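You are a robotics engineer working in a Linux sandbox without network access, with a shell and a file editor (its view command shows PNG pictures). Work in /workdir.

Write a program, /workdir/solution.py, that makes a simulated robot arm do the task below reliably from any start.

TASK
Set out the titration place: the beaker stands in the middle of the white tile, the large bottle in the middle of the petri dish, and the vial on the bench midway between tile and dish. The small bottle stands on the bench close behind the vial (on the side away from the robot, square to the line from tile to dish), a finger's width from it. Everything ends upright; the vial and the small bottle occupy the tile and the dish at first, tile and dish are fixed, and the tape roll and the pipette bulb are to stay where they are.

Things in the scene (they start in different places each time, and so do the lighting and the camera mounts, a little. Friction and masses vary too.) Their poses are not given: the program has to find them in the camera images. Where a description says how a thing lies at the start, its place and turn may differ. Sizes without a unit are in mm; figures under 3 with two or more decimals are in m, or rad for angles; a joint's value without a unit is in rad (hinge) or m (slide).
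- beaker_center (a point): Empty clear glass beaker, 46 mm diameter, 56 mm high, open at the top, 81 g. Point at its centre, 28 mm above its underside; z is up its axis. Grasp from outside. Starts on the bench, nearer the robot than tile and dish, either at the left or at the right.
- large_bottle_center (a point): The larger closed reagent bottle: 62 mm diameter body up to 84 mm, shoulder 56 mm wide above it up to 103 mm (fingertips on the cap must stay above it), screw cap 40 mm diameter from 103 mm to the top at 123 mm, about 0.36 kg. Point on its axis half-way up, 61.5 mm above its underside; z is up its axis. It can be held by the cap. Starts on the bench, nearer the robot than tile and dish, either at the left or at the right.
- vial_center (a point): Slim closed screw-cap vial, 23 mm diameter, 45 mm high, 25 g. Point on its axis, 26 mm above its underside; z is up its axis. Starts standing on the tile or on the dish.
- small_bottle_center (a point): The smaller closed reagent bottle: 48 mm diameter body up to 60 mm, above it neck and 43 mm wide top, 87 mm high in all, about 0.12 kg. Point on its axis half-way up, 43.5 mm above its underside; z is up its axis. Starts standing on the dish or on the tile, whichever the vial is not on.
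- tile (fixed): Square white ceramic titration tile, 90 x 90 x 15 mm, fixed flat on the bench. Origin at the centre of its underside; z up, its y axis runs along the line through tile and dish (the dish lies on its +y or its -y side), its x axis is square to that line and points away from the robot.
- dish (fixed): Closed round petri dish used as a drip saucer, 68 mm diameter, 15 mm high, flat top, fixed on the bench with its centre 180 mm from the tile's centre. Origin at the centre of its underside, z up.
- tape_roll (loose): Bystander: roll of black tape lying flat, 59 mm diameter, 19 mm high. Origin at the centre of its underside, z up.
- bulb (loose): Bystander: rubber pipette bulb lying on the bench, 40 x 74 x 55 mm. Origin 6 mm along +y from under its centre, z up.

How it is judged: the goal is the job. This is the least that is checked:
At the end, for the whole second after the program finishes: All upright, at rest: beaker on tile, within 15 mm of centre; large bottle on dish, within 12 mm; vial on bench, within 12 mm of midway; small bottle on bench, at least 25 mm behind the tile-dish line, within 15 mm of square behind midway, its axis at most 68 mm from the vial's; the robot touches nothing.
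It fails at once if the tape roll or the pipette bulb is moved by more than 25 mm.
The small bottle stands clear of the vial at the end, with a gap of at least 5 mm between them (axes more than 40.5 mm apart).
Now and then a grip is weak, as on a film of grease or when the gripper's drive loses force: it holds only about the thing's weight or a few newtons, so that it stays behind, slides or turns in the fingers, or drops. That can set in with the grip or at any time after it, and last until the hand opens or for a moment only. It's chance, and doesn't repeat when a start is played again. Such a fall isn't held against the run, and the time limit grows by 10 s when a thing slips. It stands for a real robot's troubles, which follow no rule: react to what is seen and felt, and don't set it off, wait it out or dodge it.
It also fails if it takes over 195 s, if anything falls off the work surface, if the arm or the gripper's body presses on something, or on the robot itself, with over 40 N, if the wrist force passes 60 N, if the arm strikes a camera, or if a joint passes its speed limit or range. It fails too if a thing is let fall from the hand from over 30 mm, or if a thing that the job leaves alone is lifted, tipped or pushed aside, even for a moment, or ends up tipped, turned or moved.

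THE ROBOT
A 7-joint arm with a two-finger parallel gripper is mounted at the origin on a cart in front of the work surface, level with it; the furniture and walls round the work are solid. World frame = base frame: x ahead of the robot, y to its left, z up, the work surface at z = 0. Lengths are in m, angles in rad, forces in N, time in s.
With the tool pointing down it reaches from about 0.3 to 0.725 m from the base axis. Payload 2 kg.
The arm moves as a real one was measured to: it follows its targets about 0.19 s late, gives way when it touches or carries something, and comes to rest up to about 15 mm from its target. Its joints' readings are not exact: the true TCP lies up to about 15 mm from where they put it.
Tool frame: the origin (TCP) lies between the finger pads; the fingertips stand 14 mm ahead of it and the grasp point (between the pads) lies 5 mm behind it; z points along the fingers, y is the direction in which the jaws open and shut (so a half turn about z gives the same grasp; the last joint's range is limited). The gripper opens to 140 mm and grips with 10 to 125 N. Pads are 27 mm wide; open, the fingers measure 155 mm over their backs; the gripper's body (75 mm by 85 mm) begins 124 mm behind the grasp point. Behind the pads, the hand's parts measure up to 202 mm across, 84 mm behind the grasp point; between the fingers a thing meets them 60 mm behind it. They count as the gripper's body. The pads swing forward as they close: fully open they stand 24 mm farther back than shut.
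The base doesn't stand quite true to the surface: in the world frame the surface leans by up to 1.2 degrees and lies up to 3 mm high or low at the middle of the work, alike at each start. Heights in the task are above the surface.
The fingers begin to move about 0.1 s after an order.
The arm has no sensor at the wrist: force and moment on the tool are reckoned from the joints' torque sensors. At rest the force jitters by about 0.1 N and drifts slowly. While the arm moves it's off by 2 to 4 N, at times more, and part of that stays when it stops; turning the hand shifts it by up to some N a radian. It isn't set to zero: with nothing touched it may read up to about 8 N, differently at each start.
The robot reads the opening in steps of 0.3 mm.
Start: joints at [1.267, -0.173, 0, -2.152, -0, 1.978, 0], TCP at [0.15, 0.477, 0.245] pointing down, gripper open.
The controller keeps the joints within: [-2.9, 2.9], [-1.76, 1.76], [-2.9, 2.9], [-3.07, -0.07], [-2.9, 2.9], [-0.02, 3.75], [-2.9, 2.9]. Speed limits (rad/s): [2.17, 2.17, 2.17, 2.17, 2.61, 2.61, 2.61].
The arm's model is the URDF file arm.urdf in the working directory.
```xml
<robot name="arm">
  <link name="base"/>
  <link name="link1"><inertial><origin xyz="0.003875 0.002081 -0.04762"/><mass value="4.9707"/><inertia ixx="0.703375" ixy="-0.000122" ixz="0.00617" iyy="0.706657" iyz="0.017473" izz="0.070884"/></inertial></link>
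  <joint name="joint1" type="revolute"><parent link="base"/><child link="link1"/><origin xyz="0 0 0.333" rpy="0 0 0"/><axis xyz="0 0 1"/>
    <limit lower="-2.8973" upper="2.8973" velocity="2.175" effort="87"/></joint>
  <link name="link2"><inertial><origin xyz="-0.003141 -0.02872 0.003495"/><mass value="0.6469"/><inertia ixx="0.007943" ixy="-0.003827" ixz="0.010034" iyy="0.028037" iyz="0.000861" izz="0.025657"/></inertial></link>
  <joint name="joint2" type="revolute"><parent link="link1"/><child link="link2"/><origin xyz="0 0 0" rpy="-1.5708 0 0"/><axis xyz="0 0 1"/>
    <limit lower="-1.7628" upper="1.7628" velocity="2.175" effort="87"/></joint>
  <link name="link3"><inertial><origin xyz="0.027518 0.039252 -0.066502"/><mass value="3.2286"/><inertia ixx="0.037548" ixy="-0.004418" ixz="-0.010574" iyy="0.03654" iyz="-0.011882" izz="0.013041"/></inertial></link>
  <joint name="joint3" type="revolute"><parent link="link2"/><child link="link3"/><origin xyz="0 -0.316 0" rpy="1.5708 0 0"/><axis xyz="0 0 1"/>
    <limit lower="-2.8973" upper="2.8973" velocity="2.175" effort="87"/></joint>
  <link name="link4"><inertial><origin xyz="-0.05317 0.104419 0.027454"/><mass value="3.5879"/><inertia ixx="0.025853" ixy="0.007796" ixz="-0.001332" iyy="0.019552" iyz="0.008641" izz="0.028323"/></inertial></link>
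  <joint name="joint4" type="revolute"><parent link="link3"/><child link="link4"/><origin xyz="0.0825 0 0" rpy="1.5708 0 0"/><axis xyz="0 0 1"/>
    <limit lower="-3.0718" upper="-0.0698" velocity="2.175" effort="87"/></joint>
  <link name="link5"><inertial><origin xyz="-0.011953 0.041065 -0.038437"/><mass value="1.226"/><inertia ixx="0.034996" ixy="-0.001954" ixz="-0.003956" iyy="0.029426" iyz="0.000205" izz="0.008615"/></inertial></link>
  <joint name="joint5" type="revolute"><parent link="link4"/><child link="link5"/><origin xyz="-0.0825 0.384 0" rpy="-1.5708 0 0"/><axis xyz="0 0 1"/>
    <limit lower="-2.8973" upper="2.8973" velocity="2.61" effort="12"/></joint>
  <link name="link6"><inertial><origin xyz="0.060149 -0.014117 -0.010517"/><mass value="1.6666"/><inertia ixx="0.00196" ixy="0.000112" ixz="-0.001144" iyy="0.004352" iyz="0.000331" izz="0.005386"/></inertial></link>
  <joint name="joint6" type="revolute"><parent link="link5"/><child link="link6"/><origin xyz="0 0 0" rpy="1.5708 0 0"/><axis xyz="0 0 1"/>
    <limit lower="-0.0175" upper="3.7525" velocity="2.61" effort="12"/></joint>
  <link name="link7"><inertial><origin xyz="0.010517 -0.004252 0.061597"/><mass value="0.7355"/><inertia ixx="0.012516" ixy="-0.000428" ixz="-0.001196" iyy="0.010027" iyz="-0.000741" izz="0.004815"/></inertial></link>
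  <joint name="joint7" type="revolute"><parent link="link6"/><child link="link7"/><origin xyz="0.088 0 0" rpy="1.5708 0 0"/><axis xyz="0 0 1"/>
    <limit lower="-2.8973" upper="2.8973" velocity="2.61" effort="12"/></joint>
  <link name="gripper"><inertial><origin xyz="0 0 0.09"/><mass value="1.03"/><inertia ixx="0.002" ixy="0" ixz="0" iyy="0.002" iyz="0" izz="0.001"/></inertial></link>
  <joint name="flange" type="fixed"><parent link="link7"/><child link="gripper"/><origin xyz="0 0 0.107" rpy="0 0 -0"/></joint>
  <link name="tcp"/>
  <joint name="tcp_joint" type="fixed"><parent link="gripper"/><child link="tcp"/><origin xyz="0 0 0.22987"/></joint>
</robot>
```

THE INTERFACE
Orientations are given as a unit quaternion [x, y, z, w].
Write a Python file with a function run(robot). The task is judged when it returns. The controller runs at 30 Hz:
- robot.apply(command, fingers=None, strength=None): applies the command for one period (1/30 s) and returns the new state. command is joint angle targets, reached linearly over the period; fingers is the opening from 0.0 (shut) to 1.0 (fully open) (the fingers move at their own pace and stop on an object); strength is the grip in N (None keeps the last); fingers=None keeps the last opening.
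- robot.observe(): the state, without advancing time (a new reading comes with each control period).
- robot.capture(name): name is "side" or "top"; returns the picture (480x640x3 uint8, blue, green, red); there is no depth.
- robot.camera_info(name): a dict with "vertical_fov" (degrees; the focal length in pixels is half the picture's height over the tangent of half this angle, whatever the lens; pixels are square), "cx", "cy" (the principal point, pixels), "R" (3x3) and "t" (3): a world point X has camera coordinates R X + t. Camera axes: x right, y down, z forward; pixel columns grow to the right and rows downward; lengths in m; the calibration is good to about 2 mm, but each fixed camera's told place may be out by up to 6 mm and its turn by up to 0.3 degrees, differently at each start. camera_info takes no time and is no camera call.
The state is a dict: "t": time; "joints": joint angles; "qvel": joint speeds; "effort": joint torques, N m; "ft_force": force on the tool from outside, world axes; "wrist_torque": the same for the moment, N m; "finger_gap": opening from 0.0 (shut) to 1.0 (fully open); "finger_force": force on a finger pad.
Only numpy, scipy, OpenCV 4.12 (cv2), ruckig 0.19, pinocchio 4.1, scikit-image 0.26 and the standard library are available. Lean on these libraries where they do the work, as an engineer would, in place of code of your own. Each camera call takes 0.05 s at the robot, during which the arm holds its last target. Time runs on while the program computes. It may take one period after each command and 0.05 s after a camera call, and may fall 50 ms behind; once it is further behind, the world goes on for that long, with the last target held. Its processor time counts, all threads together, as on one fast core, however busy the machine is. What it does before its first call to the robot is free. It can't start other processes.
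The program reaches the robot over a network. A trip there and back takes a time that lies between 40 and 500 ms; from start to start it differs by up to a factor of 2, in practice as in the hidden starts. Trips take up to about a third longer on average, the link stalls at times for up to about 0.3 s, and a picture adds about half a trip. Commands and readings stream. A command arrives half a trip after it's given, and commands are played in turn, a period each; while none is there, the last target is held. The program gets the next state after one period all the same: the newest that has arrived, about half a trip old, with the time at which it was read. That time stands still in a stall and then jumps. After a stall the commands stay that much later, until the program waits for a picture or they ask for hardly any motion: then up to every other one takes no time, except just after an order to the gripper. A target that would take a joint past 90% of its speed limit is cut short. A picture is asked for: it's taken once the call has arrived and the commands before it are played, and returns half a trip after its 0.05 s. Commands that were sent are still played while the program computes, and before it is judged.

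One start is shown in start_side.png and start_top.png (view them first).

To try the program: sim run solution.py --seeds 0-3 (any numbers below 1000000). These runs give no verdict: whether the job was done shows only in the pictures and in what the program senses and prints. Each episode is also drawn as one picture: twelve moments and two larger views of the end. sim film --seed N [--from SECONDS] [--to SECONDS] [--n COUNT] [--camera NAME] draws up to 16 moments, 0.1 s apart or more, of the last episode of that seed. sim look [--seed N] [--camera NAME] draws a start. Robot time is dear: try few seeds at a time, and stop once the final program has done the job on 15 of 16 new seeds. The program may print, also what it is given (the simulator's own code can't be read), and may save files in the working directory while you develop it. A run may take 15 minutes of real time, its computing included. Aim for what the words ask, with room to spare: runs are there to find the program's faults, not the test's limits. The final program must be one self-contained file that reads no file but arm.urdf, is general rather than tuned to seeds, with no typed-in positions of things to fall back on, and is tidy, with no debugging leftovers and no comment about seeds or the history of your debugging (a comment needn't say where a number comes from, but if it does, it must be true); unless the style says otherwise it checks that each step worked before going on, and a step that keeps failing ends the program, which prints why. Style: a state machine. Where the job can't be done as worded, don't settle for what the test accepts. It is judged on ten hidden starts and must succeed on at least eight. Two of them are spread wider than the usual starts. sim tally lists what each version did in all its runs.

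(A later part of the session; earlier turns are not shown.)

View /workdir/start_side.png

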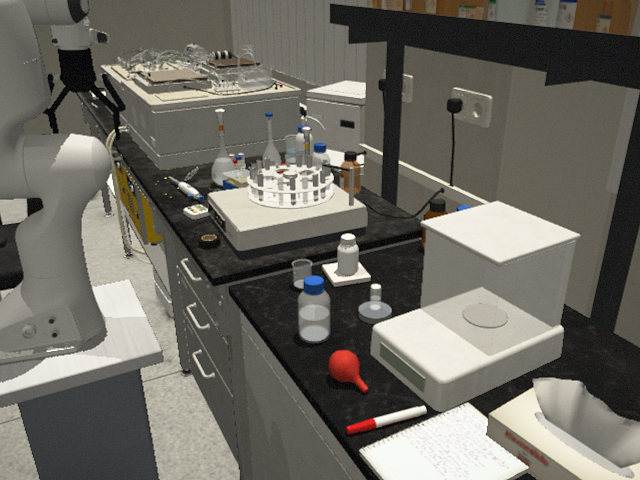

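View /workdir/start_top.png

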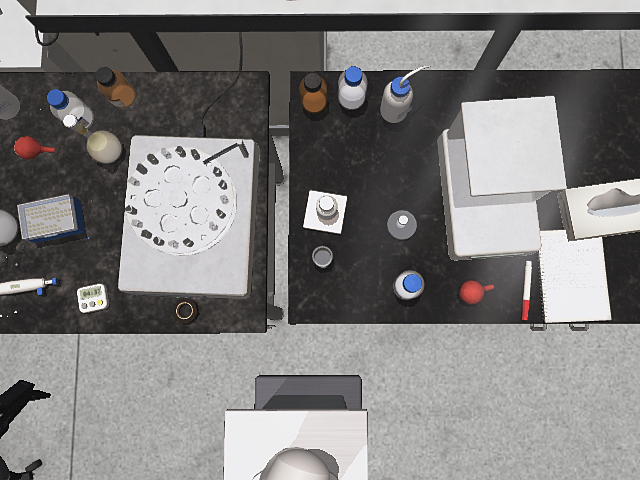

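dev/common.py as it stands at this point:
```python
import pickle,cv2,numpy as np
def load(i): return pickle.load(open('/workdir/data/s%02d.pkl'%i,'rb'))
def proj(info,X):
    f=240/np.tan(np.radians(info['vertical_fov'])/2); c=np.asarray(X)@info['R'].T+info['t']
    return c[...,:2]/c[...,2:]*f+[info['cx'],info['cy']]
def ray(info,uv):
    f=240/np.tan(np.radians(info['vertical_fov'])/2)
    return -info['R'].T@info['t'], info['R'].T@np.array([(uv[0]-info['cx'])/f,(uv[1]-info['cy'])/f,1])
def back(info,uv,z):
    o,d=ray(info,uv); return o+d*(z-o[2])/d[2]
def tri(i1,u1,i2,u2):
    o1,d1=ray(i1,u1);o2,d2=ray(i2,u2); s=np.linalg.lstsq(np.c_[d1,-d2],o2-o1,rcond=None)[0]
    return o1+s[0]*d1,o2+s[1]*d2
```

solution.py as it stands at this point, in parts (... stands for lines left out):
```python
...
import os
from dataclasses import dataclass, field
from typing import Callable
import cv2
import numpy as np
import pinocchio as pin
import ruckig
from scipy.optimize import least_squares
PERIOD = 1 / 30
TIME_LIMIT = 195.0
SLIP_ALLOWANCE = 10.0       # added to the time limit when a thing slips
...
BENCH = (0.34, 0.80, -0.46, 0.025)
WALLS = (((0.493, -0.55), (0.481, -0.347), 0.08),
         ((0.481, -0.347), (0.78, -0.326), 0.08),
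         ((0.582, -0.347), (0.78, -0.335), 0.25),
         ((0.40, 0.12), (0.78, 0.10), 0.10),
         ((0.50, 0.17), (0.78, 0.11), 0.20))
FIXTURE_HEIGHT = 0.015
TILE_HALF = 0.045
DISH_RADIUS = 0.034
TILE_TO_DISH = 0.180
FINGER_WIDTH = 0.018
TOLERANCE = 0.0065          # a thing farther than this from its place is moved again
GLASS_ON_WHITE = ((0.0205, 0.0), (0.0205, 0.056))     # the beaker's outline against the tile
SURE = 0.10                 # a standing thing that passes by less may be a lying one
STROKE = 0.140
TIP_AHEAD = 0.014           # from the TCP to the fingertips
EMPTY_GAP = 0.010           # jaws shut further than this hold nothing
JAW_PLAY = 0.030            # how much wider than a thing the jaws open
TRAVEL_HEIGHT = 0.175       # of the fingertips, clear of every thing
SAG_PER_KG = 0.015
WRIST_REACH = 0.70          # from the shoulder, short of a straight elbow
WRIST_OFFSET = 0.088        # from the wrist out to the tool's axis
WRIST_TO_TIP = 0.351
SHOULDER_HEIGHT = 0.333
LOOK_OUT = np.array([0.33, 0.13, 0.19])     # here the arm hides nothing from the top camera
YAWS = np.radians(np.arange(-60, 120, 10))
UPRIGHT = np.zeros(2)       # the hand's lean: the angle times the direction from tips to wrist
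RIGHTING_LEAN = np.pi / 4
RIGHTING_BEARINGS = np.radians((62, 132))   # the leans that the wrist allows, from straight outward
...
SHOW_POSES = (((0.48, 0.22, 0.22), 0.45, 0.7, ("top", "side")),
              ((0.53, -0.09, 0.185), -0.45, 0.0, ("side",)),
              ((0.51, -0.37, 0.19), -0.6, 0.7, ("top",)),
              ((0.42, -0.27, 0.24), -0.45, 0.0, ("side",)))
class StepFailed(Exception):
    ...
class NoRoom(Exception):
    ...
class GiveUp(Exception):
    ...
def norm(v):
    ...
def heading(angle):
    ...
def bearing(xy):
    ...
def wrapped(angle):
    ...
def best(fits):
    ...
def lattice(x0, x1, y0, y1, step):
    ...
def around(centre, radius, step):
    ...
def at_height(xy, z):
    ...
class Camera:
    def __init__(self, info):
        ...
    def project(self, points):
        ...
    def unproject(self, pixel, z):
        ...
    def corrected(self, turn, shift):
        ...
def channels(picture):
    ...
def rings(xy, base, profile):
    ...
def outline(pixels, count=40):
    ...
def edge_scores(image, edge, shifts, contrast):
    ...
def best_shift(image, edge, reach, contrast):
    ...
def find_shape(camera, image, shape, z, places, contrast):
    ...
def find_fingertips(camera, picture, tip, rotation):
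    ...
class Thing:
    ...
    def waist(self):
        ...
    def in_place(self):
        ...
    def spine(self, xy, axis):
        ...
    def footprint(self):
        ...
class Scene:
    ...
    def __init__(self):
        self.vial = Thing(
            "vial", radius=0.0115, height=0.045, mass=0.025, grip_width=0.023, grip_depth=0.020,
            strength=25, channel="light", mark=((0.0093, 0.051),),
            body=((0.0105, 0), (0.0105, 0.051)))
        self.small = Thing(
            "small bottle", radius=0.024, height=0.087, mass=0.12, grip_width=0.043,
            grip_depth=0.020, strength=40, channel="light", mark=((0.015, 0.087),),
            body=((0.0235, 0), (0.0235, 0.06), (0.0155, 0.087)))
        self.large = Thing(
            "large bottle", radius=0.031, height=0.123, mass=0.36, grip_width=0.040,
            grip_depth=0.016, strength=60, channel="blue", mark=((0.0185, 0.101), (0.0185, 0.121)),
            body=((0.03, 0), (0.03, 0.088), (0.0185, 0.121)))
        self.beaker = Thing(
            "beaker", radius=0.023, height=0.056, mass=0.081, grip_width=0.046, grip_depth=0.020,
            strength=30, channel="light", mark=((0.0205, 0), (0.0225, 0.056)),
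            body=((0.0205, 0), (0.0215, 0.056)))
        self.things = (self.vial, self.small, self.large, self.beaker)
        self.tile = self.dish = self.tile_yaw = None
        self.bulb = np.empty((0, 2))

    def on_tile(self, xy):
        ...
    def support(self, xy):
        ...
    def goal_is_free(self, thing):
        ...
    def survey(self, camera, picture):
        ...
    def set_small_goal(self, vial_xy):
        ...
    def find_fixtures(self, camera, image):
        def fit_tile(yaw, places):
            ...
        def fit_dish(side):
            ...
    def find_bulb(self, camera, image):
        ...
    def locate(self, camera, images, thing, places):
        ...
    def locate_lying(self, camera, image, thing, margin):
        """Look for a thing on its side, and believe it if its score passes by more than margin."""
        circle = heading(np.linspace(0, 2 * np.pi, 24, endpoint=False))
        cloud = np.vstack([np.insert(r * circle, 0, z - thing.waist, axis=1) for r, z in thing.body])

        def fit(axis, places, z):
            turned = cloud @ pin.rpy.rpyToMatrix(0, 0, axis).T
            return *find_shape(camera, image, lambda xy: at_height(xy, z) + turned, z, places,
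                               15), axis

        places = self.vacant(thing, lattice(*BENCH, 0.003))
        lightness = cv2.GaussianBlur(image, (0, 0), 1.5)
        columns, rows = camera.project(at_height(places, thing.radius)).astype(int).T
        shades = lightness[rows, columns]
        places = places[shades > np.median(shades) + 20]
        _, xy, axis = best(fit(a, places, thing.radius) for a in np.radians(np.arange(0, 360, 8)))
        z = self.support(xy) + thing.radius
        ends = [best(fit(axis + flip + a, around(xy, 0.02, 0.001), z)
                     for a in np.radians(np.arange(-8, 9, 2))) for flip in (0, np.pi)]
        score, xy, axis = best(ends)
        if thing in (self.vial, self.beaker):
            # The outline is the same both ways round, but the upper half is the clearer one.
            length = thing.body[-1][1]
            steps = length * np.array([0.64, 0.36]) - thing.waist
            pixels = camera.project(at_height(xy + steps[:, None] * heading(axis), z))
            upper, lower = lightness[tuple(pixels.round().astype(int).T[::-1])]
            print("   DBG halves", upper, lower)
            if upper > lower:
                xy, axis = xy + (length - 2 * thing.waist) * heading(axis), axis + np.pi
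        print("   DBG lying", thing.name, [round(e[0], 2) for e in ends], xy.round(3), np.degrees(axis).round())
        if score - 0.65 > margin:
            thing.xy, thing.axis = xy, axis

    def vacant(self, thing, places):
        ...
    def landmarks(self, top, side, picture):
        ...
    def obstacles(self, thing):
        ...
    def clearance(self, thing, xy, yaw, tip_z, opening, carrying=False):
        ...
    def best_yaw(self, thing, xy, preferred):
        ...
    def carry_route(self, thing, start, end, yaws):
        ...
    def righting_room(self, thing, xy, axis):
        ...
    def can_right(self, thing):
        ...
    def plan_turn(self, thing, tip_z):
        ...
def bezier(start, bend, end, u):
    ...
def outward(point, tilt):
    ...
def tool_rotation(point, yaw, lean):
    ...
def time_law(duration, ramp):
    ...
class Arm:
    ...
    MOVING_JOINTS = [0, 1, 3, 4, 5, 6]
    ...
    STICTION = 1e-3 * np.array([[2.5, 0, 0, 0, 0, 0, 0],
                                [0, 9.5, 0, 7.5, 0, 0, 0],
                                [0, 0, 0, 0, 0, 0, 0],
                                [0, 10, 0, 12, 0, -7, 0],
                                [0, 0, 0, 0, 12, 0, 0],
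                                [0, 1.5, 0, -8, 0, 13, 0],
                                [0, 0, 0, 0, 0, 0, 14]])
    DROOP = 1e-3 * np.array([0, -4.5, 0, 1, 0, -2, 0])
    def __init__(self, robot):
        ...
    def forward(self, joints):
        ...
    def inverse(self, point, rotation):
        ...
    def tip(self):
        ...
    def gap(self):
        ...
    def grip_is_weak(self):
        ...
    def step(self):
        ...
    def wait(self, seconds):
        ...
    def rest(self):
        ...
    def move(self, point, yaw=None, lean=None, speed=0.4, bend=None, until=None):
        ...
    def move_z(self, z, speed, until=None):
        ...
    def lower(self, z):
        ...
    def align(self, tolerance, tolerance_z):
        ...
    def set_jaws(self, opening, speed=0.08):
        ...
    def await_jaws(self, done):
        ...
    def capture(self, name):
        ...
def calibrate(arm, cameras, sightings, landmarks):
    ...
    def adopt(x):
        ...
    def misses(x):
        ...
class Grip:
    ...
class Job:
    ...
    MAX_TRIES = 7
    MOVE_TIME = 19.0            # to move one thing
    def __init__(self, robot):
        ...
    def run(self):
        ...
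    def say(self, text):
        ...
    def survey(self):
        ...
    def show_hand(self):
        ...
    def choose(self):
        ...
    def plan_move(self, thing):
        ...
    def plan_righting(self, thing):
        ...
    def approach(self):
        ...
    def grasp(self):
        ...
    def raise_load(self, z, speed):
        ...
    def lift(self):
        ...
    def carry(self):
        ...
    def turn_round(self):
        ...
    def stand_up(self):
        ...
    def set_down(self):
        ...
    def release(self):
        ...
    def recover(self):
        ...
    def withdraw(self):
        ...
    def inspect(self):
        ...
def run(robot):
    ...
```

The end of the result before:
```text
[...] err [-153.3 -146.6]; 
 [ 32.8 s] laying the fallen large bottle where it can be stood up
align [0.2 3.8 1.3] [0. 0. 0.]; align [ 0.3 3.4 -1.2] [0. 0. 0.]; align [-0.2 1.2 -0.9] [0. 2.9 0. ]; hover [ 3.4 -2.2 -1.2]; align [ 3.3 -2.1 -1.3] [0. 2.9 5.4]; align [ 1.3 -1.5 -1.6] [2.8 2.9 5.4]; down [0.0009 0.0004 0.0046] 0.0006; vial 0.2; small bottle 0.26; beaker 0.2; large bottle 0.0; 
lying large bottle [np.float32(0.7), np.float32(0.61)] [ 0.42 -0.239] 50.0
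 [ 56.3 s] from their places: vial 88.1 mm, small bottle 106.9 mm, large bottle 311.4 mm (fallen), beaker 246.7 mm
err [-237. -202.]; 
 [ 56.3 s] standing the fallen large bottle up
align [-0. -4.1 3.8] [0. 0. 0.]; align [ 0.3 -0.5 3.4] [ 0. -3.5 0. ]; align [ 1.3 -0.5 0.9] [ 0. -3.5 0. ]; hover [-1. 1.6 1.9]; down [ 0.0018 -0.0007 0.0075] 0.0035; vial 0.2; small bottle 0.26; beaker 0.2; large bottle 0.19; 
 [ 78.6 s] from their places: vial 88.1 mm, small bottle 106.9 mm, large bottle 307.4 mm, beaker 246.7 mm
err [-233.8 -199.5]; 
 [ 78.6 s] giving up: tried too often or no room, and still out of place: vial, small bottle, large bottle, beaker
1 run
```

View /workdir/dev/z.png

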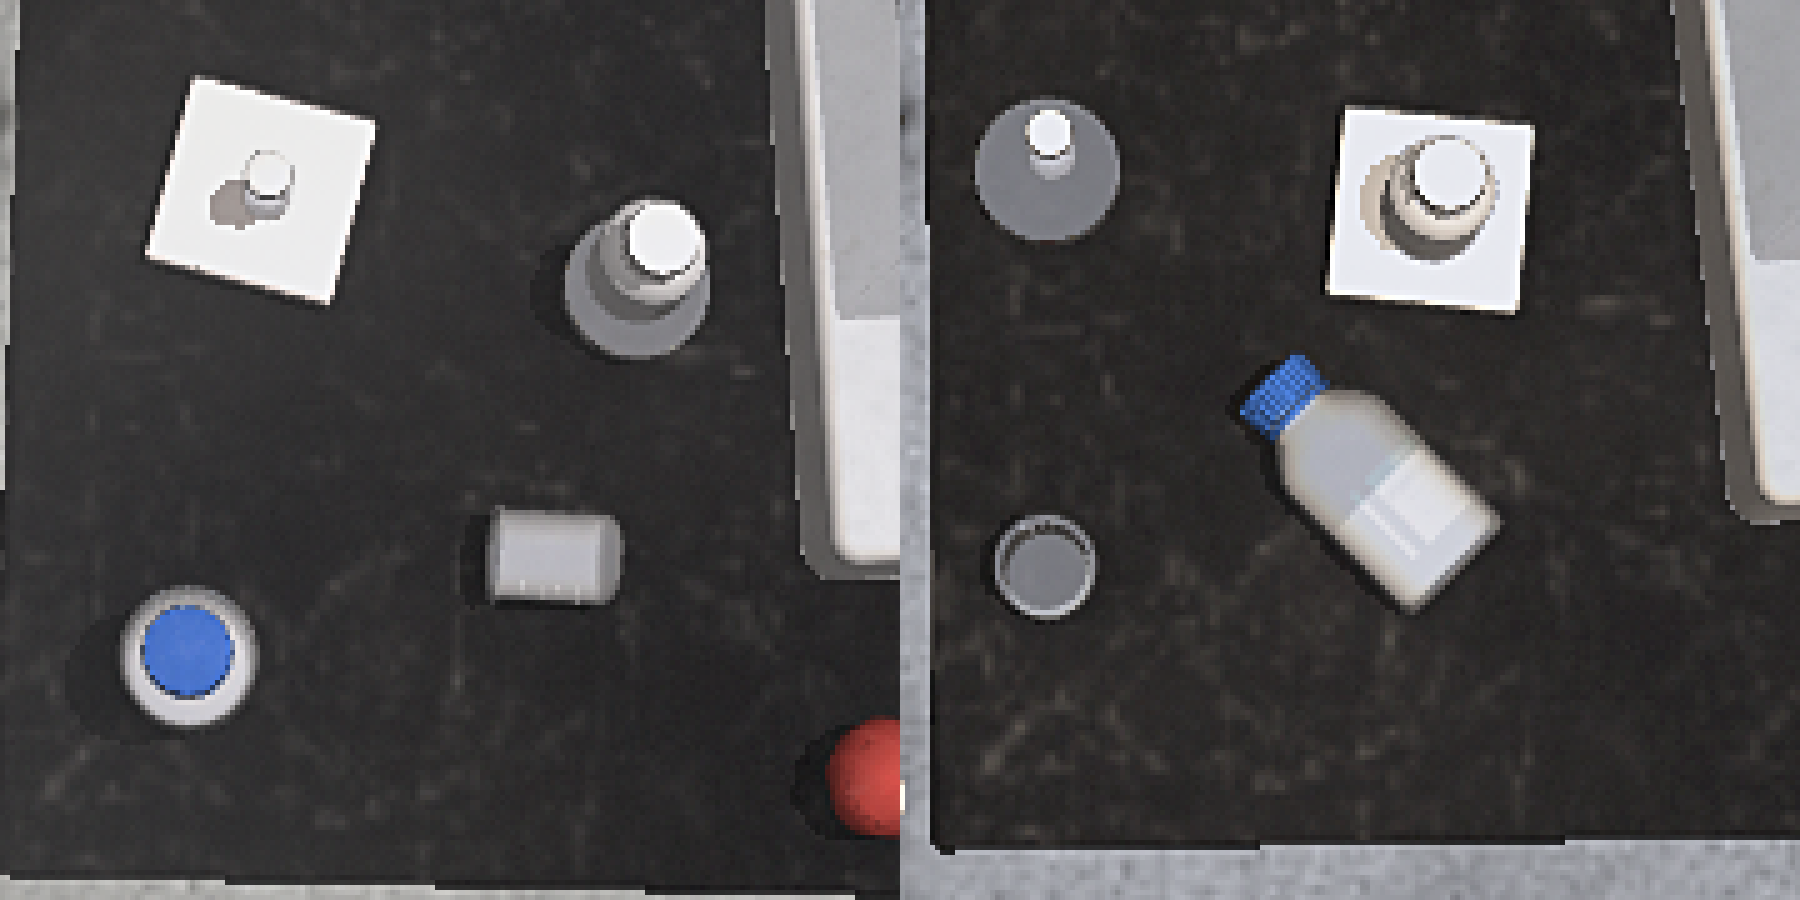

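```bash
cd /workdir/dev; tail -8 last.log | head -3; python3 - <<'E'
import sys; sys.path.insert(0,'/workdir')
from common import *
import solution as S
d=pickle.load(open('../data/r21.pkl','rb')); c=S.Camera(d['top_info']); L=[]
circle = S.heading(np.linspace(0, 2*np.pi, 24, endpoint=False))
cases=[(d,7,(.492,-.231),88),(d,8,(.447,-.236),214),(d,9,(.443,-.238),30)]
def sc(d,k,xy,a,body,z,con,w):
    c=S.Camera(d['top_info']);im=S.channels(d['pics'][k][1])['light']
    cloud = np.vstack([np.insert(r * circle, 0, h - w, axis=1) for r, h in body])
    return max(S.find_shape(c,im,lambda p:S.at_height(p,z)+cloud@S.pin.rpy.rpyToMatrix(0,0,np.radians(a+e)).T,z,S.around(np.array(xy),.016,.001),con)[0] for e in range(-6,7,2))
for body in (((.0205,0),(.0215,.056)),((.018,0),(.02,.003),(.022,.056)),((.018,0),(.02,.003),(.0225,.055)),((.017,0),(.0195,.003),(.022,.057)),((.019,0),(.02,.002),(.0215,.056))):
  for con in (15,60):
    print(body,con,['%.2f/%.2f'%(sc(D,k,xy,a,body,.023,con,.028),sc(D,k,xy,a+180,body,.023,con,.028)) for D,k,xy,a in cases])
d5=pickle.load(open('../data/r5.pkl','rb'))
for body in (((.03,0),(.03,.088),(.0185,.121)),((.029,0),(.029,.085),(.0185,.119)),((.028,0),(.0295,.004),(.0295,.085),(.0185,.12)),((.029,0),(.029,.08),(.0185,.121)),((.028,0),(.028,.085),(.018,.118))):
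    print(body,['%.2f/%.2f'%(sc(d5,k,xy,a,body,.031,15,.055),sc(d5,k,xy,a+180,body,.031,15,.055)) for k,xy,a in ((7,(.503,-.184),42),(8,(.42,-.239),50))])
for D,k,xy,a in cases+[(d,10,(.44,-.24),0)]:
    u=c.project(np.r_[xy,.02]).round(); L.append(cv2.resize(cv2.getRectSubPix(D['pics'][k][1],(44,44),tuple(u)),None,fx=10,fy=10,interpolation=cv2.INTER_NEAREST))
cv2.imwrite('z.png',np.hstack(L))
E
```

View /workdir/dev/z.png

```text
       DBG large bottle 0.19
    [ 78.6 s] from their places: vial 88.1 mm, small bottle 106.9 mm, large bottle 307.4 mm, beaker 246.7 mm
       DBG err [-233.8 -199.5]
((0.0205, 0), (0.0215, 0.056)) 15 ['0.82/0.81', '0.83/0.81', '0.82/0.81']
((0.0205, 0), (0.0215, 0.056)) 60 ['0.54/0.53', '0.56/0.55', '0.56/0.55']
((0.018, 0), (0.02, 0.003), (0.022, 0.056)) 15 ['0.82/0.80', '0.84/0.82', '0.84/0.81']
((0.018, 0), (0.02, 0.003), (0.022, 0.056)) 60 ['0.54/0.52', '0.58/0.55', '0.57/0.54']
((0.018, 0), (0.02, 0.003), (0.0225, 0.055)) 15 ['0.81/0.78', '0.83/0.81', '0.83/0.79']
((0.018, 0), (0.02, 0.003), (0.0225, 0.055)) 60 ['0.53/0.50', '0.56/0.53', '0.55/0.51']
((0.017, 0), (0.0195, 0.003), (0.022, 0.057)) 15 ['0.82/0.80', '0.84/0.80', '0.84/0.80']
((0.017, 0), (0.0195, 0.003), (0.022, 0.057)) 60 ['0.55/0.52', '0.58/0.54', '0.58/0.53']
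((0.019, 0), (0.02, 0.002), (0.0215, 0.056)) 15 ['0.83/0.81', '0.84/0.81', '0.84/0.81']
((0.019, 0), (0.02, 0.002), (0.0215, 0.056)) 60 ['0.55/0.53', '0.58/0.56', '0.57/0.55']
((0.03, 0), (0.03, 0.088), (0.0185, 0.121)) ['0.70/0.61', '0.70/0.60']
((0.029, 0), (0.029, 0.085), (0.0185, 0.119)) ['0.72/0.62', '0.72/0.60']
((0.028, 0), (0.0295, 0.004), (0.0295, 0.085), (0.0185, 0.12)) ['0.72/0.62', '0.73/0.60']
((0.029, 0), (0.029, 0.08), (0.0185, 0.121)) ['0.75/0.60', '0.74/0.59']
((0.028, 0), (0.028, 0.085), (0.018, 0.118)) ['0.73/0.64', '0.72/0.59']
```

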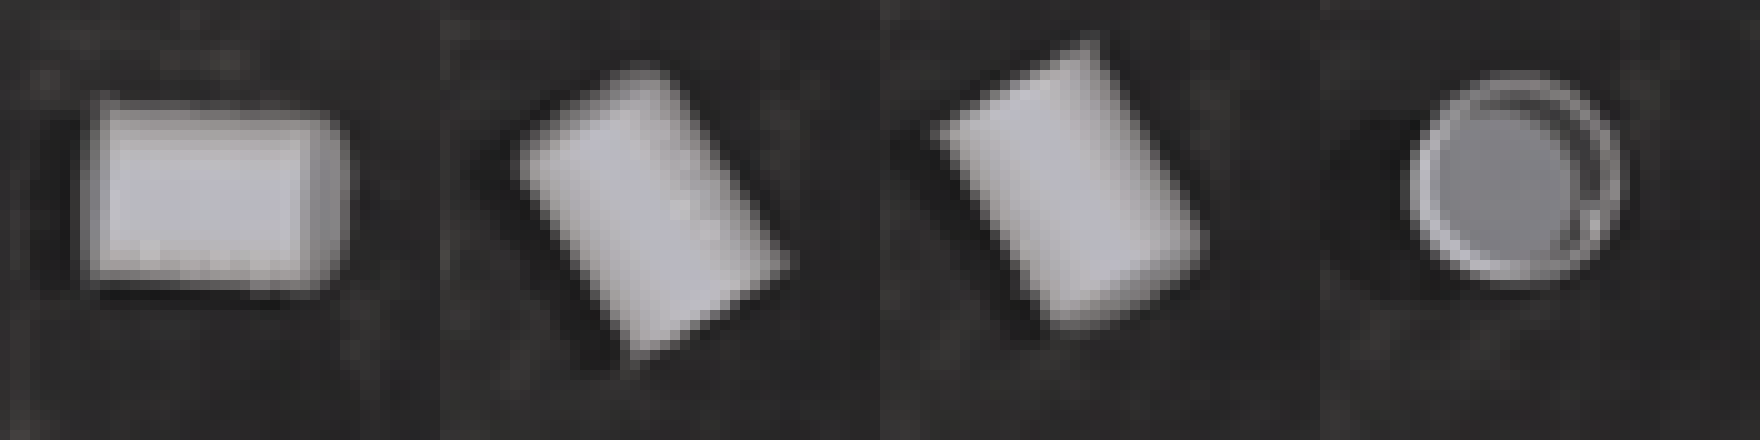

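```bash
cd /workdir; python3 - <<'E'
import re
s=open('solution.py').read()
def rep(a,b):
    global s
    assert s.count(a)==1,(a,s.count(a)); s=s.replace(a,b)
rep("body=((0.03, 0), (0.03, 0.088), (0.0185, 0.121))","body=((0.029, 0), (0.029, 0.08), (0.0185, 0.121))")
rep("body=((0.0205, 0), (0.0215, 0.056))","body=((0.017, 0), (0.0195, 0.003), (0.022, 0.057))")
rep("if thing in (self.vial, self.beaker):","if thing is self.vial:")
rep("# The outline is the same both ways round, but the upper half is the clearer one.","# Its outline is the same both ways round, but its empty upper half is darker.")
rep("score - 0.65 > margin","score - 0.63 > margin")
s=re.sub(r'(?m)^ *print\(f?"   DBG.*\n','',s)
open('solution.py','w').write(s)
E
cat -n solution.py; awk 'length>100{print FILENAME": "FNR}' solution.py
```

```text
     1	"""Set out the titration place.
     2	
     3	A state machine (class Job) finds the things in the top camera, calibrates the arm against the
     4	cameras by showing them its fingertips, and then moves one thing at a time. After every move it
     5	looks again and goes on from what it sees. Lengths are in m, angles in rad, forces in N.
     6	"""
     7	import os
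     8	from dataclasses import dataclass, field
     9	from typing import Callable
    10	
    11	import cv2
    12	import numpy as np
    13	import pinocchio as pin
    14	import ruckig
    15	from scipy.optimize import least_squares
    16	
    17	PERIOD = 1 / 30
    18	TIME_LIMIT = 195.0
    19	SLIP_ALLOWANCE = 10.0       # added to the time limit when a thing slips
    20	
    21	# The fixed work cell: the part of the bench that is searched (x0, x1, y0, y1), and the sides
    22	# (from, to, height) that the balance, its glass case and the apparatus on the left turn to it.
    23	BENCH = (0.34, 0.80, -0.46, 0.025)
    24	WALLS = (((0.493, -0.55), (0.481, -0.347), 0.08),
    25	         ((0.481, -0.347), (0.78, -0.326), 0.08),
    26	         ((0.582, -0.347), (0.78, -0.335), 0.25),
    27	         ((0.40, 0.12), (0.78, 0.10), 0.10),
    28	         ((0.50, 0.17), (0.78, 0.11), 0.20))
    29	
    30	FIXTURE_HEIGHT = 0.015
    31	TILE_HALF = 0.045
    32	DISH_RADIUS = 0.034
    33	TILE_TO_DISH = 0.180
    34	FINGER_WIDTH = 0.018
    35	TOLERANCE = 0.0065          # a thing farther than this from its place is moved again
    36	GLASS_ON_WHITE = ((0.0205, 0.0), (0.0205, 0.056))     # the beaker's outline against the tile
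    37	
    38	SURE = 0.10                 # a standing thing that passes by less may be a lying one
    39	
    40	STROKE = 0.140
    41	TIP_AHEAD = 0.014           # from the TCP to the fingertips
    42	EMPTY_GAP = 0.010           # jaws shut further than this hold nothing
    43	JAW_PLAY = 0.030            # how much wider than a thing the jaws open
    44	TRAVEL_HEIGHT = 0.175       # of the fingertips, clear of every thing
    45	SAG_PER_KG = 0.015
    46	WRIST_REACH = 0.70          # from the shoulder, short of a straight elbow
    47	WRIST_OFFSET = 0.088        # from the wrist out to the tool's axis
    48	WRIST_TO_TIP = 0.351
    49	SHOULDER_HEIGHT = 0.333
    50	LOOK_OUT = np.array([0.33, 0.13, 0.19])     # here the arm hides nothing from the top camera
    51	YAWS = np.radians(np.arange(-60, 120, 10))
    52	UPRIGHT = np.zeros(2)       # the hand's lean: the angle times the direction from tips to wrist
    53	RIGHTING_LEAN = np.pi / 4
    54	RIGHTING_BEARINGS = np.radians((62, 132))   # the leans that the wrist allows, from straight outward
    55	
    56	# Fingertip place, yaw, outward tilt and cameras: poses with a light background behind the tips.
    57	SHOW_POSES = (((0.48, 0.22, 0.22), 0.45, 0.7, ("top", "side")),
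    58	              ((0.53, -0.09, 0.185), -0.45, 0.0, ("side",)),
    59	              ((0.51, -0.37, 0.19), -0.6, 0.7, ("top",)),
    60	              ((0.42, -0.27, 0.24), -0.45, 0.0, ("side",)))
    61	
    62	
    63	class StepFailed(Exception):
    64	    """A step did not work; it may be tried again after a fresh look."""
    65	
    66	
    67	class NoRoom(Exception):
    68	    """A thing cannot be moved as the others stand now."""
    69	
    70	
    71	class GiveUp(Exception):
    72	    """The job cannot be finished."""
    73	
    74	
    75	def norm(v):
    76	    return np.linalg.norm(v, axis=-1)
    77	
    78	
    79	def heading(angle):
    80	    return np.stack([np.cos(angle), np.sin(angle)], -1)
    81	
    82	
    83	def bearing(xy):
    84	    return np.arctan2(xy[..., 1], xy[..., 0])
    85	
    86	
    87	def wrapped(angle):
    88	    return (angle + np.pi) % (2 * np.pi) - np.pi
    89	
    90	
    91	def best(fits):
    92	    return max(fits, key=lambda fit: fit[0])
    93	
    94	
    95	def lattice(x0, x1, y0, y1, step):
    96	    xs, ys = np.arange(x0, x1 + step / 2, step), np.arange(y0, y1 + step / 2, step)
    97	    return np.stack(np.meshgrid(xs, ys), -1).reshape(-1, 2)
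    98	
    99	
   100	def around(centre, radius, step):
   101	    offsets = lattice(-radius, radius, -radius, radius, step)
   102	    return centre + offsets[norm(offsets) <= radius]
   103	
   104	
   105	def at_height(xy, z):
   106	    return np.insert(np.asarray(xy, float), 2, z, axis=-1)
   107	
   108	
   109	# ---------------------------------------------------------------------------------------- vision
   110	
   111	class Camera:
   112	    def __init__(self, info):
   113	        self.info = info
   114	        self.focal = 240 / np.tan(np.radians(info["vertical_fov"]) / 2)
   115	        self.principal = np.array([info["cx"], info["cy"]])
   116	        self.R = np.asarray(info["R"])
   117	        self.centre = -self.R.T @ np.asarray(info["t"])
   118	
   119	    def project(self, points):
   120	        p = (points - self.centre) @ self.R.T
   121	        return self.focal * p[..., :2] / p[..., 2:] + self.principal
   122	
   123	    def unproject(self, pixel, z):
   124	        ray = self.R.T @ np.append((pixel - self.principal) / self.focal, 1)
   125	        return self.centre + ray * (z - self.centre[2]) / ray[2]
   126	
   127	    def corrected(self, turn, shift):
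   128	        camera = Camera(self.info)
   129	        camera.R = pin.exp3(turn) @ self.R
   130	        camera.centre = self.centre + shift
   131	        return camera
   132	
   133	
   134	def channels(picture):
   135	    """Grey-level images, in each of which some kind of thing is lighter than its surroundings."""
   136	    blue, green, red = cv2.split(picture.astype(np.float32))
   137	    grey = (blue + green + red) / 3
   138	    return {"light": grey, "dark": -grey, "blue": blue - red, "red": red - green}
   139	
   140	
   141	def rings(xy, base, profile):
   142	    """Points on the (radius, height) circles of an upright round thing."""
   143	    circle = heading(np.linspace(0, 2 * np.pi, 32, endpoint=False))
   144	    return np.vstack([at_height(xy + r * circle, base + z) for r, z in profile])
   145	
   146	
   147	def outline(pixels, count=40):
   148	    """Evenly spaced points on the convex hull of some pixels, and the inward normals there."""
   149	    hull = cv2.convexHull(pixels.astype(np.float32))[:, 0]
   150	    edges = np.roll(hull, -1, axis=0) - hull
   151	    starts = np.append(0, np.cumsum(norm(edges)))
   152	    along = (np.arange(count) + 0.5) / count * starts[-1]
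   153	    k = np.searchsorted(starts, along) - 1
   154	    tangents = edges[k] / norm(edges[k])[:, None]
   155	    return hull[k] + tangents * (along - starts[k])[:, None], tangents[:, ::-1] * [-1, 1]
   156	
   157	
   158	def edge_scores(image, edge, shifts, contrast):
   159	    """For each shift of an outline, how clearly (up to 1) the image is lighter just inside it.
   160	
   161	    A step of `contrast` grey levels scores a half.
   162	    """
   163	    points, normals = edge
   164	    inner, outer = (
   165	        cv2.remap(image, (shifts[:, None] + points + side * normals).astype(np.float32), None,
   166	                  cv2.INTER_LINEAR, borderMode=cv2.BORDER_REPLICATE) for side in (0.8, -0.8))
   167	    step = inner - outer
   168	    return (step / (np.abs(step) + contrast)).mean(axis=1)
   169	
   170	
   171	def best_shift(image, edge, reach, contrast):
   172	    """The score and the shift in pixels at which an outline fits best."""
   173	    shift = np.zeros(2)
   174	    for radius, step in ((reach, 0.75), (0.8, 0.1)):
   175	        shifts = around(shift, radius, step)
   176	        scores = edge_scores(image, edge, shifts, contrast)
   177	        shift = shifts[scores.argmax()]
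   178	    return scores.max(), shift
   179	
   180	
   181	def find_shape(camera, image, shape, z, places, contrast):
   182	    """The score and the place at which shape(xy), a cloud of points near height z, fits best."""
   183	    # The outline changes with the line of sight, so each patch of places gets its own.
   184	    patches = np.floor((places - places.min(axis=0)) / 0.125) @ [1, 100]
   185	    fits = []
   186	    for patch in (places[patches == k] for k in np.unique(patches)):
   187	        middle = patch.mean(axis=0)
   188	        shifts = camera.project(at_height(patch, z)) - camera.project(at_height(middle, z))
   189	        scores = edge_scores(image, outline(camera.project(shape(middle))), shifts, contrast)
   190	        fits.append((scores.max(), patch[scores.argmax()]))
   191	    xy = best(fits)[1]
   192	    score, shift = best_shift(image, outline(camera.project(shape(xy))), 2.25, contrast)
   193	    return score, camera.unproject(camera.project(at_height(xy, z)) + shift, z)[:2]
   194	
   195	
   196	def find_fingertips(camera, picture, tip, rotation):
   197	    """The pixel of the shut fingers' tip, or None if it does not show clearly."""
   198	    box = np.array([(x, y, z) for x in (-0.0135, 0.0135) for y in (-0.0075, 0.0075)
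   199	                    for z in (0, -0.06)])
   200	    points, normals = outline(camera.project(tip + box @ rotation.T), 120)
   201	    pixel = camera.project(tip)
   202	    back = camera.project(tip - 0.026 * rotation[:, 2]) - pixel
   203	    slim = (points - pixel) @ back < back @ back
   204	    score, shift = best_shift(channels(picture)["dark"], (points[slim], normals[slim]), 18, 18)
   205	    return pixel + shift if score > 0.62 else None
   206	
   207	
   208	# ----------------------------------------------------------------------------------------- scene
   209	
   210	@dataclass(eq=False)
   211	class Thing:
   212	    name: str
   213	    radius: float
   214	    height: float
   215	    mass: float
   216	    grip_width: float
   217	    grip_depth: float       # how far the fingertips reach below the top
   218	    strength: float
   219	    channel: str            # the image in which `mark` shows
   220	    mark: tuple             # (radius, height) circles of the part that is sought from above
   221	    body: tuple             # the same for the whole thing, sought when it has fallen over
   222	    xy: np.ndarray = None   # of its axis; if it lies, of its waist
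   223	    axis: float = None      # if it lies, the direction from its bottom to its top
   224	    goal: np.ndarray = None
   225	    aim: np.ndarray = field(default_factory=lambda: np.zeros(2))    # makes up for the last miss
   226	    tries: int = 0
   227	
   228	    @property
   229	    def waist(self):
   230	        return 0.45 * self.height
   231	
   232	    @property
   233	    def in_place(self):
   234	        return self.axis is None and norm(self.xy - self.goal) <= TOLERANCE
   235	
   236	    def spine(self, xy, axis):
   237	        """The centres of three circles that cover it when it lies at xy along axis."""
   238	        steps = np.linspace(self.radius / 2, self.height - self.radius / 2, 3) - self.waist
   239	        return xy[..., None, :] + steps[:, None] * heading(axis)[..., None, :]
   240	
   241	    def footprint(self):
   242	        return self.xy[None] if self.axis is None else self.spine(self.xy, self.axis)
   243	
   244	
   245	class Scene:
   246	    """Where everything is, as seen by the top camera, and where there is room for the hand."""
   247	
   248	    def __init__(self):
   249	        self.vial = Thing(
   250	            "vial", radius=0.0115, height=0.045, mass=0.025, grip_width=0.023, grip_depth=0.020,
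   251	            strength=25, channel="light", mark=((0.0093, 0.051),),
   252	            body=((0.0105, 0), (0.0105, 0.051)))
   253	        self.small = Thing(
   254	            "small bottle", radius=0.024, height=0.087, mass=0.12, grip_width=0.043,
   255	            grip_depth=0.020, strength=40, channel="light", mark=((0.015, 0.087),),
   256	            body=((0.0235, 0), (0.0235, 0.06), (0.0155, 0.087)))
   257	        self.large = Thing(
   258	            "large bottle", radius=0.031, height=0.123, mass=0.36, grip_width=0.040,
   259	            grip_depth=0.016, strength=60, channel="blue", mark=((0.0185, 0.101), (0.0185, 0.121)),
   260	            body=((0.029, 0), (0.029, 0.08), (0.0185, 0.121)))
   261	        self.beaker = Thing(
   262	            "beaker", radius=0.023, height=0.056, mass=0.081, grip_width=0.046, grip_depth=0.020,
   263	            strength=30, channel="light", mark=((0.0205, 0), (0.0225, 0.056)),
   264	            body=((0.017, 0), (0.0195, 0.003), (0.022, 0.057)))
   265	        self.things = (self.vial, self.small, self.large, self.beaker)
   266	        self.tile = self.dish = self.tile_yaw = None
   267	        self.bulb = np.empty((0, 2))
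   268	
   269	    def on_tile(self, xy):
   270	        axes = heading(self.tile_yaw + np.array([0, np.pi / 2]))
   271	        return np.abs((xy - self.tile) @ axes.T).max(axis=-1) < TILE_HALF
   272	
   273	    def support(self, xy):
   274	        """The height of what a thing at xy stands on."""
   275	        return FIXTURE_HEIGHT * (self.on_tile(xy) | (norm(xy - self.dish) < DISH_RADIUS))
   276	
   277	    def goal_is_free(self, thing):
   278	        return all(norm(other.footprint() - thing.goal).min() > other.radius + thing.radius + 0.005
   279	                   for other in self.things if other is not thing)
   280	
   281	    def survey(self, camera, picture):
   282	        """Find everything in the starting layout and work out the goals."""
   283	        images = channels(picture)
   284	        self.find_fixtures(camera, images["light"])
   285	        self.find_bulb(camera, images["red"])
   286	        for thing in self.things:
   287	            thing.xy = None
   288	        bench = lattice(*BENCH, 0.0025)
   289	        for thing in (self.large, self.beaker):
   290	            self.locate(camera, images, thing, bench[self.support(bench) == 0])
   291	        tops = np.vstack([around(self.tile, 0.04, 0.0015), around(self.dish, 0.03, 0.0015)])
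   292	        for thing in (self.small, self.vial):
   293	            self.locate(camera, images, thing, tops)
   294	        for thing in self.things:
   295	            if thing.xy is None:
   296	                raise StepFailed(f"the {thing.name} was not found")
   297	        self.beaker.goal, self.large.goal = self.tile, self.dish
   298	        self.vial.goal = (self.tile + self.dish) / 2
   299	        self.set_small_goal(self.vial.goal)
   300	
   301	    def set_small_goal(self, vial_xy):
   302	        """Square behind midway, a finger's width farther back than a vial at vial_xy."""
   303	        along = (self.dish - self.tile) / norm(self.dish - self.tile)
   304	        behind = np.array([along[1], -along[0]]) * np.sign(along[1])
   305	        spacing = self.vial.radius + FINGER_WIDTH + self.small.radius
   306	        self.small.goal = self.vial.goal + (spacing + (vial_xy - self.vial.goal) @ behind) * behind
   307	
   308	    def find_fixtures(self, camera, image):
   309	        def fit_tile(yaw, places):
< truncated lines 310-727 >
...htings, landmarks):
   728	    """Fit joint offsets, camera errors and the bench's height to what the cameras saw.
   729	
   730	    Updates the arm and returns corrected cameras, both with the bench at z = 0.
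   731	    """
   732	    spread = np.array([0.006] * 4 + [0.011] * 3 + 2 * ([0.002] * 3 + [0.003] * 3) + [0.003])
   733	
   734	    def adopt(x):
   735	        x = x * spread
   736	        arm.joint_offsets, arm.bench_z = x[:7], x[19]
   737	        return {name: cameras[name].corrected(x[k:k + 3], x[k + 3:k + 6] - [0, 0, x[19]])
   738	                for name, k in (("top", 7), ("side", 13))}
   739	
   740	    def misses(x):
   741	        fitted = adopt(x)
   742	        tips = [fitted[name].project(arm.forward(joints)[0]) - pixel
   743	                for name, joints, pixel in sightings]
   744	        caps = [fitted["side"].project(fitted["top"].unproject(from_top, z)) - from_side
   745	                for z, from_top, from_side in landmarks]
   746	        return np.array(tips + caps).reshape(-1, 2)
   747	
   748	    sightings, landmarks = list(sightings), list(landmarks)
   749	    while landmarks and {name for name, _, _ in sightings} == set(cameras):
   750	        noise = np.array([0.4] * len(sightings) + [0.7] * len(landmarks))[:, None]
   751	        x = least_squares(lambda x: np.append(misses(x) / noise, x), np.zeros(20), method="lm").x
   752	        miss = norm(misses(x))
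   753	        if miss.max() < 1.8:
   754	            return adopt(x)
   755	        worst = miss.argmax()
   756	        if worst < len(sightings):
   757	            del sightings[worst]
   758	        else:
   759	            del landmarks[worst - len(sightings)]
   760	    adopt(np.zeros(20))
   761	    raise StepFailed("the cameras' sightings are too few or do not agree")
   762	
   763	
   764	# --------------------------------------------------------------------------------- state machine
   765	
   766	@dataclass
   767	class Grip:
   768	    xy: np.ndarray
   769	    hang: float             # from the fingertips down to the thing's underside
   770	    depth: float            # from the thing's top down to the fingertips
   771	    width: float
   772	    yaw: float
   773	    lean: np.ndarray
   774	    then: Callable          # the state that follows the grasp
   775	
   776	
   777	class Job:
   778	    """Each state is a method that does one step, checks it, and returns the next state."""
   779	
   780	    MAX_TRIES = 7
   781	    MOVE_TIME = 19.0            # to move one thing
   782	
   783	    def __init__(self, robot):
   784	        self.arm = Arm(robot)
   785	        self.scene = Scene()
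   786	        self.cameras = {name: Camera(robot.camera_info(name)) for name in ("top", "side")}
   787	        self.pictures = {}
   788	        self.calibrated = False
   789	        self.setbacks = 0           # failed steps since everything was last seen standing
   790	        self.thing = self.grip = None
   791	        self.in_hand = 0.0          # the held thing's offset along the pads
   792	        self.route = None
   793	        self.left_at = None         # where the arm reckons it has put the thing down
   794	
   795	    def run(self):
   796	        state = self.survey
   797	        while state:
   798	            try:
   799	                state = state()
   800	            except StepFailed as failure:
   801	                self.say(f"{state.__name__}: {failure}")
   802	                self.setbacks += 1
   803	                if self.setbacks >= self.MAX_TRIES:
   804	                    raise GiveUp(f"steps keep failing, last: {failure}") from None
   805	                state = self.recover
   806	
   807	    def say(self, text):
   808	        print(f"[{self.arm.state['t']:5.1f} s] {text}")
   809	
   810	    def survey(self):
   811	        self.pictures["top"] = self.arm.capture("top")
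   812	        before = self.arm.state["t"]
   813	        self.pictures["side"] = self.arm.capture("side")
   814	        self.arm.trip = np.clip((self.arm.state["t"] - before) / 1.5, 0.1, 0.6)
   815	        self.scene.survey(self.cameras["top"], self.pictures["top"])
   816	        return self.show_hand
   817	
   818	    def show_hand(self):
   819	        arm, cameras = self.arm, self.cameras
   820	        landmarks = self.scene.landmarks(cameras["top"], cameras["side"], self.pictures["side"])
   821	        arm.opening, sightings = 0.0, []
   822	        for point, yaw, tilt, names in SHOW_POSES:
   823	            arm.move(point, yaw, outward(point, tilt))
   824	            arm.rest()
   825	            for name in names:
   826	                picture = arm.capture(name)
   827	                joints = np.array(arm.state["joints"])
   828	                pixel = find_fingertips(cameras[name], picture, *arm.forward(joints))
   829	                if pixel is not None:
   830	                    sightings.append((name, joints, pixel))
   831	        fitted = calibrate(arm, cameras, sightings, landmarks)
   832	        arm.point = arm.forward(arm.target)[0]
   833	        self.scene.survey(fitted["top"], self.pictures["top"])
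   834	        self.cameras, self.calibrated = fitted, True
   835	        self.say(f"calibrated on {len(sightings)} sightings of the fingertips")
   836	        return self.choose
   837	
   838	    def choose(self):
   839	        scene, arm = self.scene, self.arm
   840	        if scene.vial.in_place:
   841	            scene.set_small_goal(scene.vial.xy)
   842	        waiting = [thing for thing in scene.things if not thing.in_place]
   843	        if not waiting:
   844	            self.say("done: everything stands in its place")
   845	            return None
   846	        names = ", ".join(thing.name for thing in waiting)
   847	        if arm.state["t"] + self.MOVE_TIME > TIME_LIMIT + SLIP_ALLOWANCE * arm.slips:
   848	            raise GiveUp(f"no time is left, and still out of place: {names}")
   849	        for thing in sorted(waiting, key=lambda thing: thing.axis is None):
   850	            if thing.tries < self.MAX_TRIES:
   851	                try:
   852	                    self.grip = (self.plan_move if thing.axis is None else self.plan_righting)(thing)
   853	                except NoRoom as reason:
   854	                    self.say(reason)
   855	                    continue
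   856	                self.thing = thing
   857	                thing.tries += 1
   858	                return self.approach
   859	        raise GiveUp(f"tried too often or no room, and still out of place: {names}")
   860	
   861	    def plan_move(self, thing):
   862	        scene = self.scene
   863	        if not scene.goal_is_free(thing):
   864	            raise NoRoom(f"the place of the {thing.name} is taken")
   865	        yaw = scene.best_yaw(thing, thing.xy, scene.best_yaw(thing, thing.goal, self.arm.yaw))
   866	        return Grip(thing.xy, thing.height - thing.grip_depth, thing.grip_depth, thing.grip_width,
   867	                    yaw, UPRIGHT, self.lift)
   868	
   869	    def plan_righting(self, thing):
   870	        scene, width = self.scene, 2 * thing.radius
   871	        if scene.can_right(thing):
   872	            self.say(f"standing the fallen {thing.name} up")
   873	            hang = max(thing.radius - 0.008, 0.013)
   874	            toward_top = heading(thing.axis)
   875	            yaw = bearing(thing.xy) + wrapped(thing.axis - bearing(thing.xy))
   876	            return Grip(thing.xy - (thing.radius - hang) * toward_top, hang, width - hang, width,
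   877	                        yaw, RIGHTING_LEAN * toward_top, self.stand_up)
   878	        hang = max(thing.radius - 0.012, 0.004)
   879	        xy, yaw, span, *self.route = scene.plan_turn(thing, scene.support(thing.xy) + hang)
   880	        self.say(f"laying the fallen {thing.name} where it can be stood up")
   881	        return Grip(xy, hang, width - hang, span, yaw, UPRIGHT, self.turn_round)
   882	
   883	    def approach(self):
   884	        arm, grip = self.arm, self.grip
   885	        z = self.scene.support(grip.xy) + grip.hang
   886	        arm.opening = grip.width + JAW_PLAY
   887	        arm.move(at_height(grip.xy, TRAVEL_HEIGHT), grip.yaw, grip.lean)
   888	        arm.wait(0.3)
   889	        arm.move_z(z + grip.depth + 0.022, 0.15)
   890	        arm.align(0.004, 0.008)
   891	        free = arm.state["ft_force"][2]
   892	        if arm.move_z(z, 0.05, lambda: arm.state["ft_force"][2] > free + 10):
   893	            raise StepFailed(f"the fingers met something beside the {self.thing.name}")
   894	        arm.align(0.0025, 0.002)
   895	        return self.grasp
   896	
   897	    def grasp(self):
   898	        arm, thing, grip = self.arm, self.thing, self.grip
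   899	        arm.strength = thing.strength
   900	        arm.set_jaws(grip.width - 0.006)
   901	        arm.opening = 0.0
   902	        arm.await_jaws(lambda: arm.state["finger_force"] > 0.6 * thing.strength)
   903	        arm.wait(0.2)
   904	        if not 0.7 * grip.width < arm.gap < max(grip.width, 2 * thing.radius) + 0.008:
   905	            raise StepFailed(f"the jaws shut to {1000 * arm.gap:.0f} mm, not on the {thing.name}")
   906	        arm.held = thing.name
   907	        if arm.grip_is_weak():
   908	            raise StepFailed(f"the grip on the {thing.name} is weak")
   909	        self.in_hand = (grip.xy - arm.tip[:2]) @ heading(arm.yaw)
   910	        arm.trim = arm.trim + [0, 0, SAG_PER_KG * thing.mass]
   911	        return grip.then
   912	
   913	    def raise_load(self, z, speed):
   914	        arm = self.arm
   915	        arm.move_z(z, speed, arm.grip_is_weak)
   916	        arm.rest()
   917	        if arm.grip_is_weak():
   918	            raise StepFailed(f"the grip on the {self.thing.name} has gone weak")
   919	
   920	    def lift(self):
   921	        arm, scene, thing = self.arm, self.scene, self.thing
   922	        yaw = scene.best_yaw(thing, thing.goal, arm.yaw)
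   923	        end = thing.goal + thing.aim - self.in_hand * heading(yaw)
   924	        z, bend = scene.carry_route(thing, arm.point[:2], end, (arm.yaw, yaw))
   925	        self.route = at_height(bend, z), at_height(end, z), yaw
   926	        self.raise_load(z, 0.06)
   927	        return self.carry
   928	
   929	    def carry(self):
   930	        bend, end, yaw = self.route
   931	        self.arm.move(end, yaw, speed=0.14, bend=bend)
   932	        self.arm.align(0.003, 0.02)
   933	        return self.set_down
   934	
   935	    def turn_round(self):
   936	        arm, (xy, yaw) = self.arm, self.route
   937	        self.raise_load(TRAVEL_HEIGHT, 0.12)
   938	        arm.move(at_height(xy, TRAVEL_HEIGHT), yaw, speed=0.2)
   939	        arm.wait(0.3)
   940	        arm.move_z(self.grip.hang + 0.03, 0.12)
   941	        return self.set_down
   942	
   943	    def stand_up(self):
   944	        """Half a turn about the hand's axis, which leans by 45 degrees, brings the thing upright."""
   945	        arm, thing, grip = self.arm, self.thing, self.grip
   946	        standing = thing.waist - (thing.radius - grip.hang)
   947	        self.raise_load(self.scene.support(grip.xy) + standing + 0.025, 0.06)
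   948	        arm.move(arm.point, arm.yaw - np.pi, speed=0.2)
   949	        grip.hang = standing
   950	        arm.rest()
   951	        return self.set_down
   952	
   953	    def set_down(self):
   954	        arm, thing = self.arm, self.thing
   955	        landing = self.scene.support(arm.point[:2]) + self.grip.hang
   956	        if arm.point[2] > landing + 0.012 and not arm.lower(landing + 0.01):
   957	            if norm((arm.point - arm.tip)[:2]) > 0.003:
   958	                arm.align(0.0025, 0.02)
   959	        arm.point, arm.trim = arm.point + [0, 0, arm.trim[2]], arm.trim * [1, 1, 0]
   960	        for _ in range(3):
   961	            if arm.lower(landing - 0.004) or arm.tip[2] < landing + 0.002:
   962	                if arm.tip[2] < landing + 0.027:
   963	                    return self.release
   964	        raise GiveUp(f"the {thing.name} cannot be set down")
   965	
   966	    def release(self):
   967	        arm, grip = self.arm, self.grip
   968	        if grip.then == self.lift:
   969	            self.left_at = arm.tip[:2] + self.in_hand * heading(arm.yaw)
   970	        arm.held, arm.opening = None, arm.gap
   971	        arm.set_jaws(grip.width + JAW_PLAY)
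   972	        if not arm.await_jaws(lambda: arm.gap > grip.width + JAW_PLAY / 2):
   973	            raise StepFailed("the jaws do not open")
   974	        return self.withdraw
   975	
   976	    def recover(self):
   977	        """Get the hand empty, without letting anything fall, ready for a fresh look."""
   978	        arm = self.arm
   979	        if arm.held:
   980	            return self.set_down
   981	        if self.grip and arm.gap > EMPTY_GAP:
   982	            arm.set_jaws(self.grip.width + JAW_PLAY, 0.25)
   983	            arm.rest()
   984	        return self.withdraw
   985	
   986	    def withdraw(self):
   987	        arm = self.arm
   988	        if arm.point[2] < TRAVEL_HEIGHT:
   989	            arm.move_z(TRAVEL_HEIGHT, 0.2)
   990	        arm.move(LOOK_OUT, np.clip(arm.yaw, YAWS[0], YAWS[-1]), UPRIGHT)
   991	        arm.wait(0.2)
   992	        return self.inspect if self.calibrated else self.survey
   993	
   994	    def inspect(self):
   995	        scene, camera = self.scene, self.cameras["top"]
   996	        images = channels(self.arm.capture("top"))
   997	        self.thing.xy = None
   998	        for thing in scene.things:
   999	            if thing.xy is not None:
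  1000	                if scene.locate(camera, images, thing, around(thing.xy, 0.012, 0.0015)) < SURE / 2:
  1001	                    thing.xy = None
  1002	        for thing in scene.things:
  1003	            if thing.xy is None:
  1004	                margin = scene.locate(camera, images, thing, lattice(*BENCH, 0.0025))
  1005	                if margin < SURE:
  1006	                    scene.locate_lying(camera, images["light"], thing, margin)
  1007	            if thing.xy is None:
  1008	                raise StepFailed(f"the {thing.name} is nowhere to be seen")
  1009	        self.say("from their places: " + ", ".join(
  1010	            f"{thing.name} {1000 * norm(thing.xy - thing.goal):.1f} mm"
  1011	            + ("" if thing.axis is None else " (fallen)") for thing in scene.things))
  1012	        if self.left_at is not None and norm(self.left_at - self.thing.xy) < 0.015:
  1013	            self.thing.aim = self.left_at - self.thing.xy
  1014	        self.setbacks, self.left_at = 0, None
  1015	        return self.choose
  1016	
  1017	
  1018	def run(robot):
  1019	    job = Job(robot)
  1020	    try:
  1021	        job.run()
  1022	    except GiveUp as reason:
  1023	        job.say(f"giving up: {reason}")
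solution.py: 362
solution.py: 406
solution.py: 852
solution.py: 944
```

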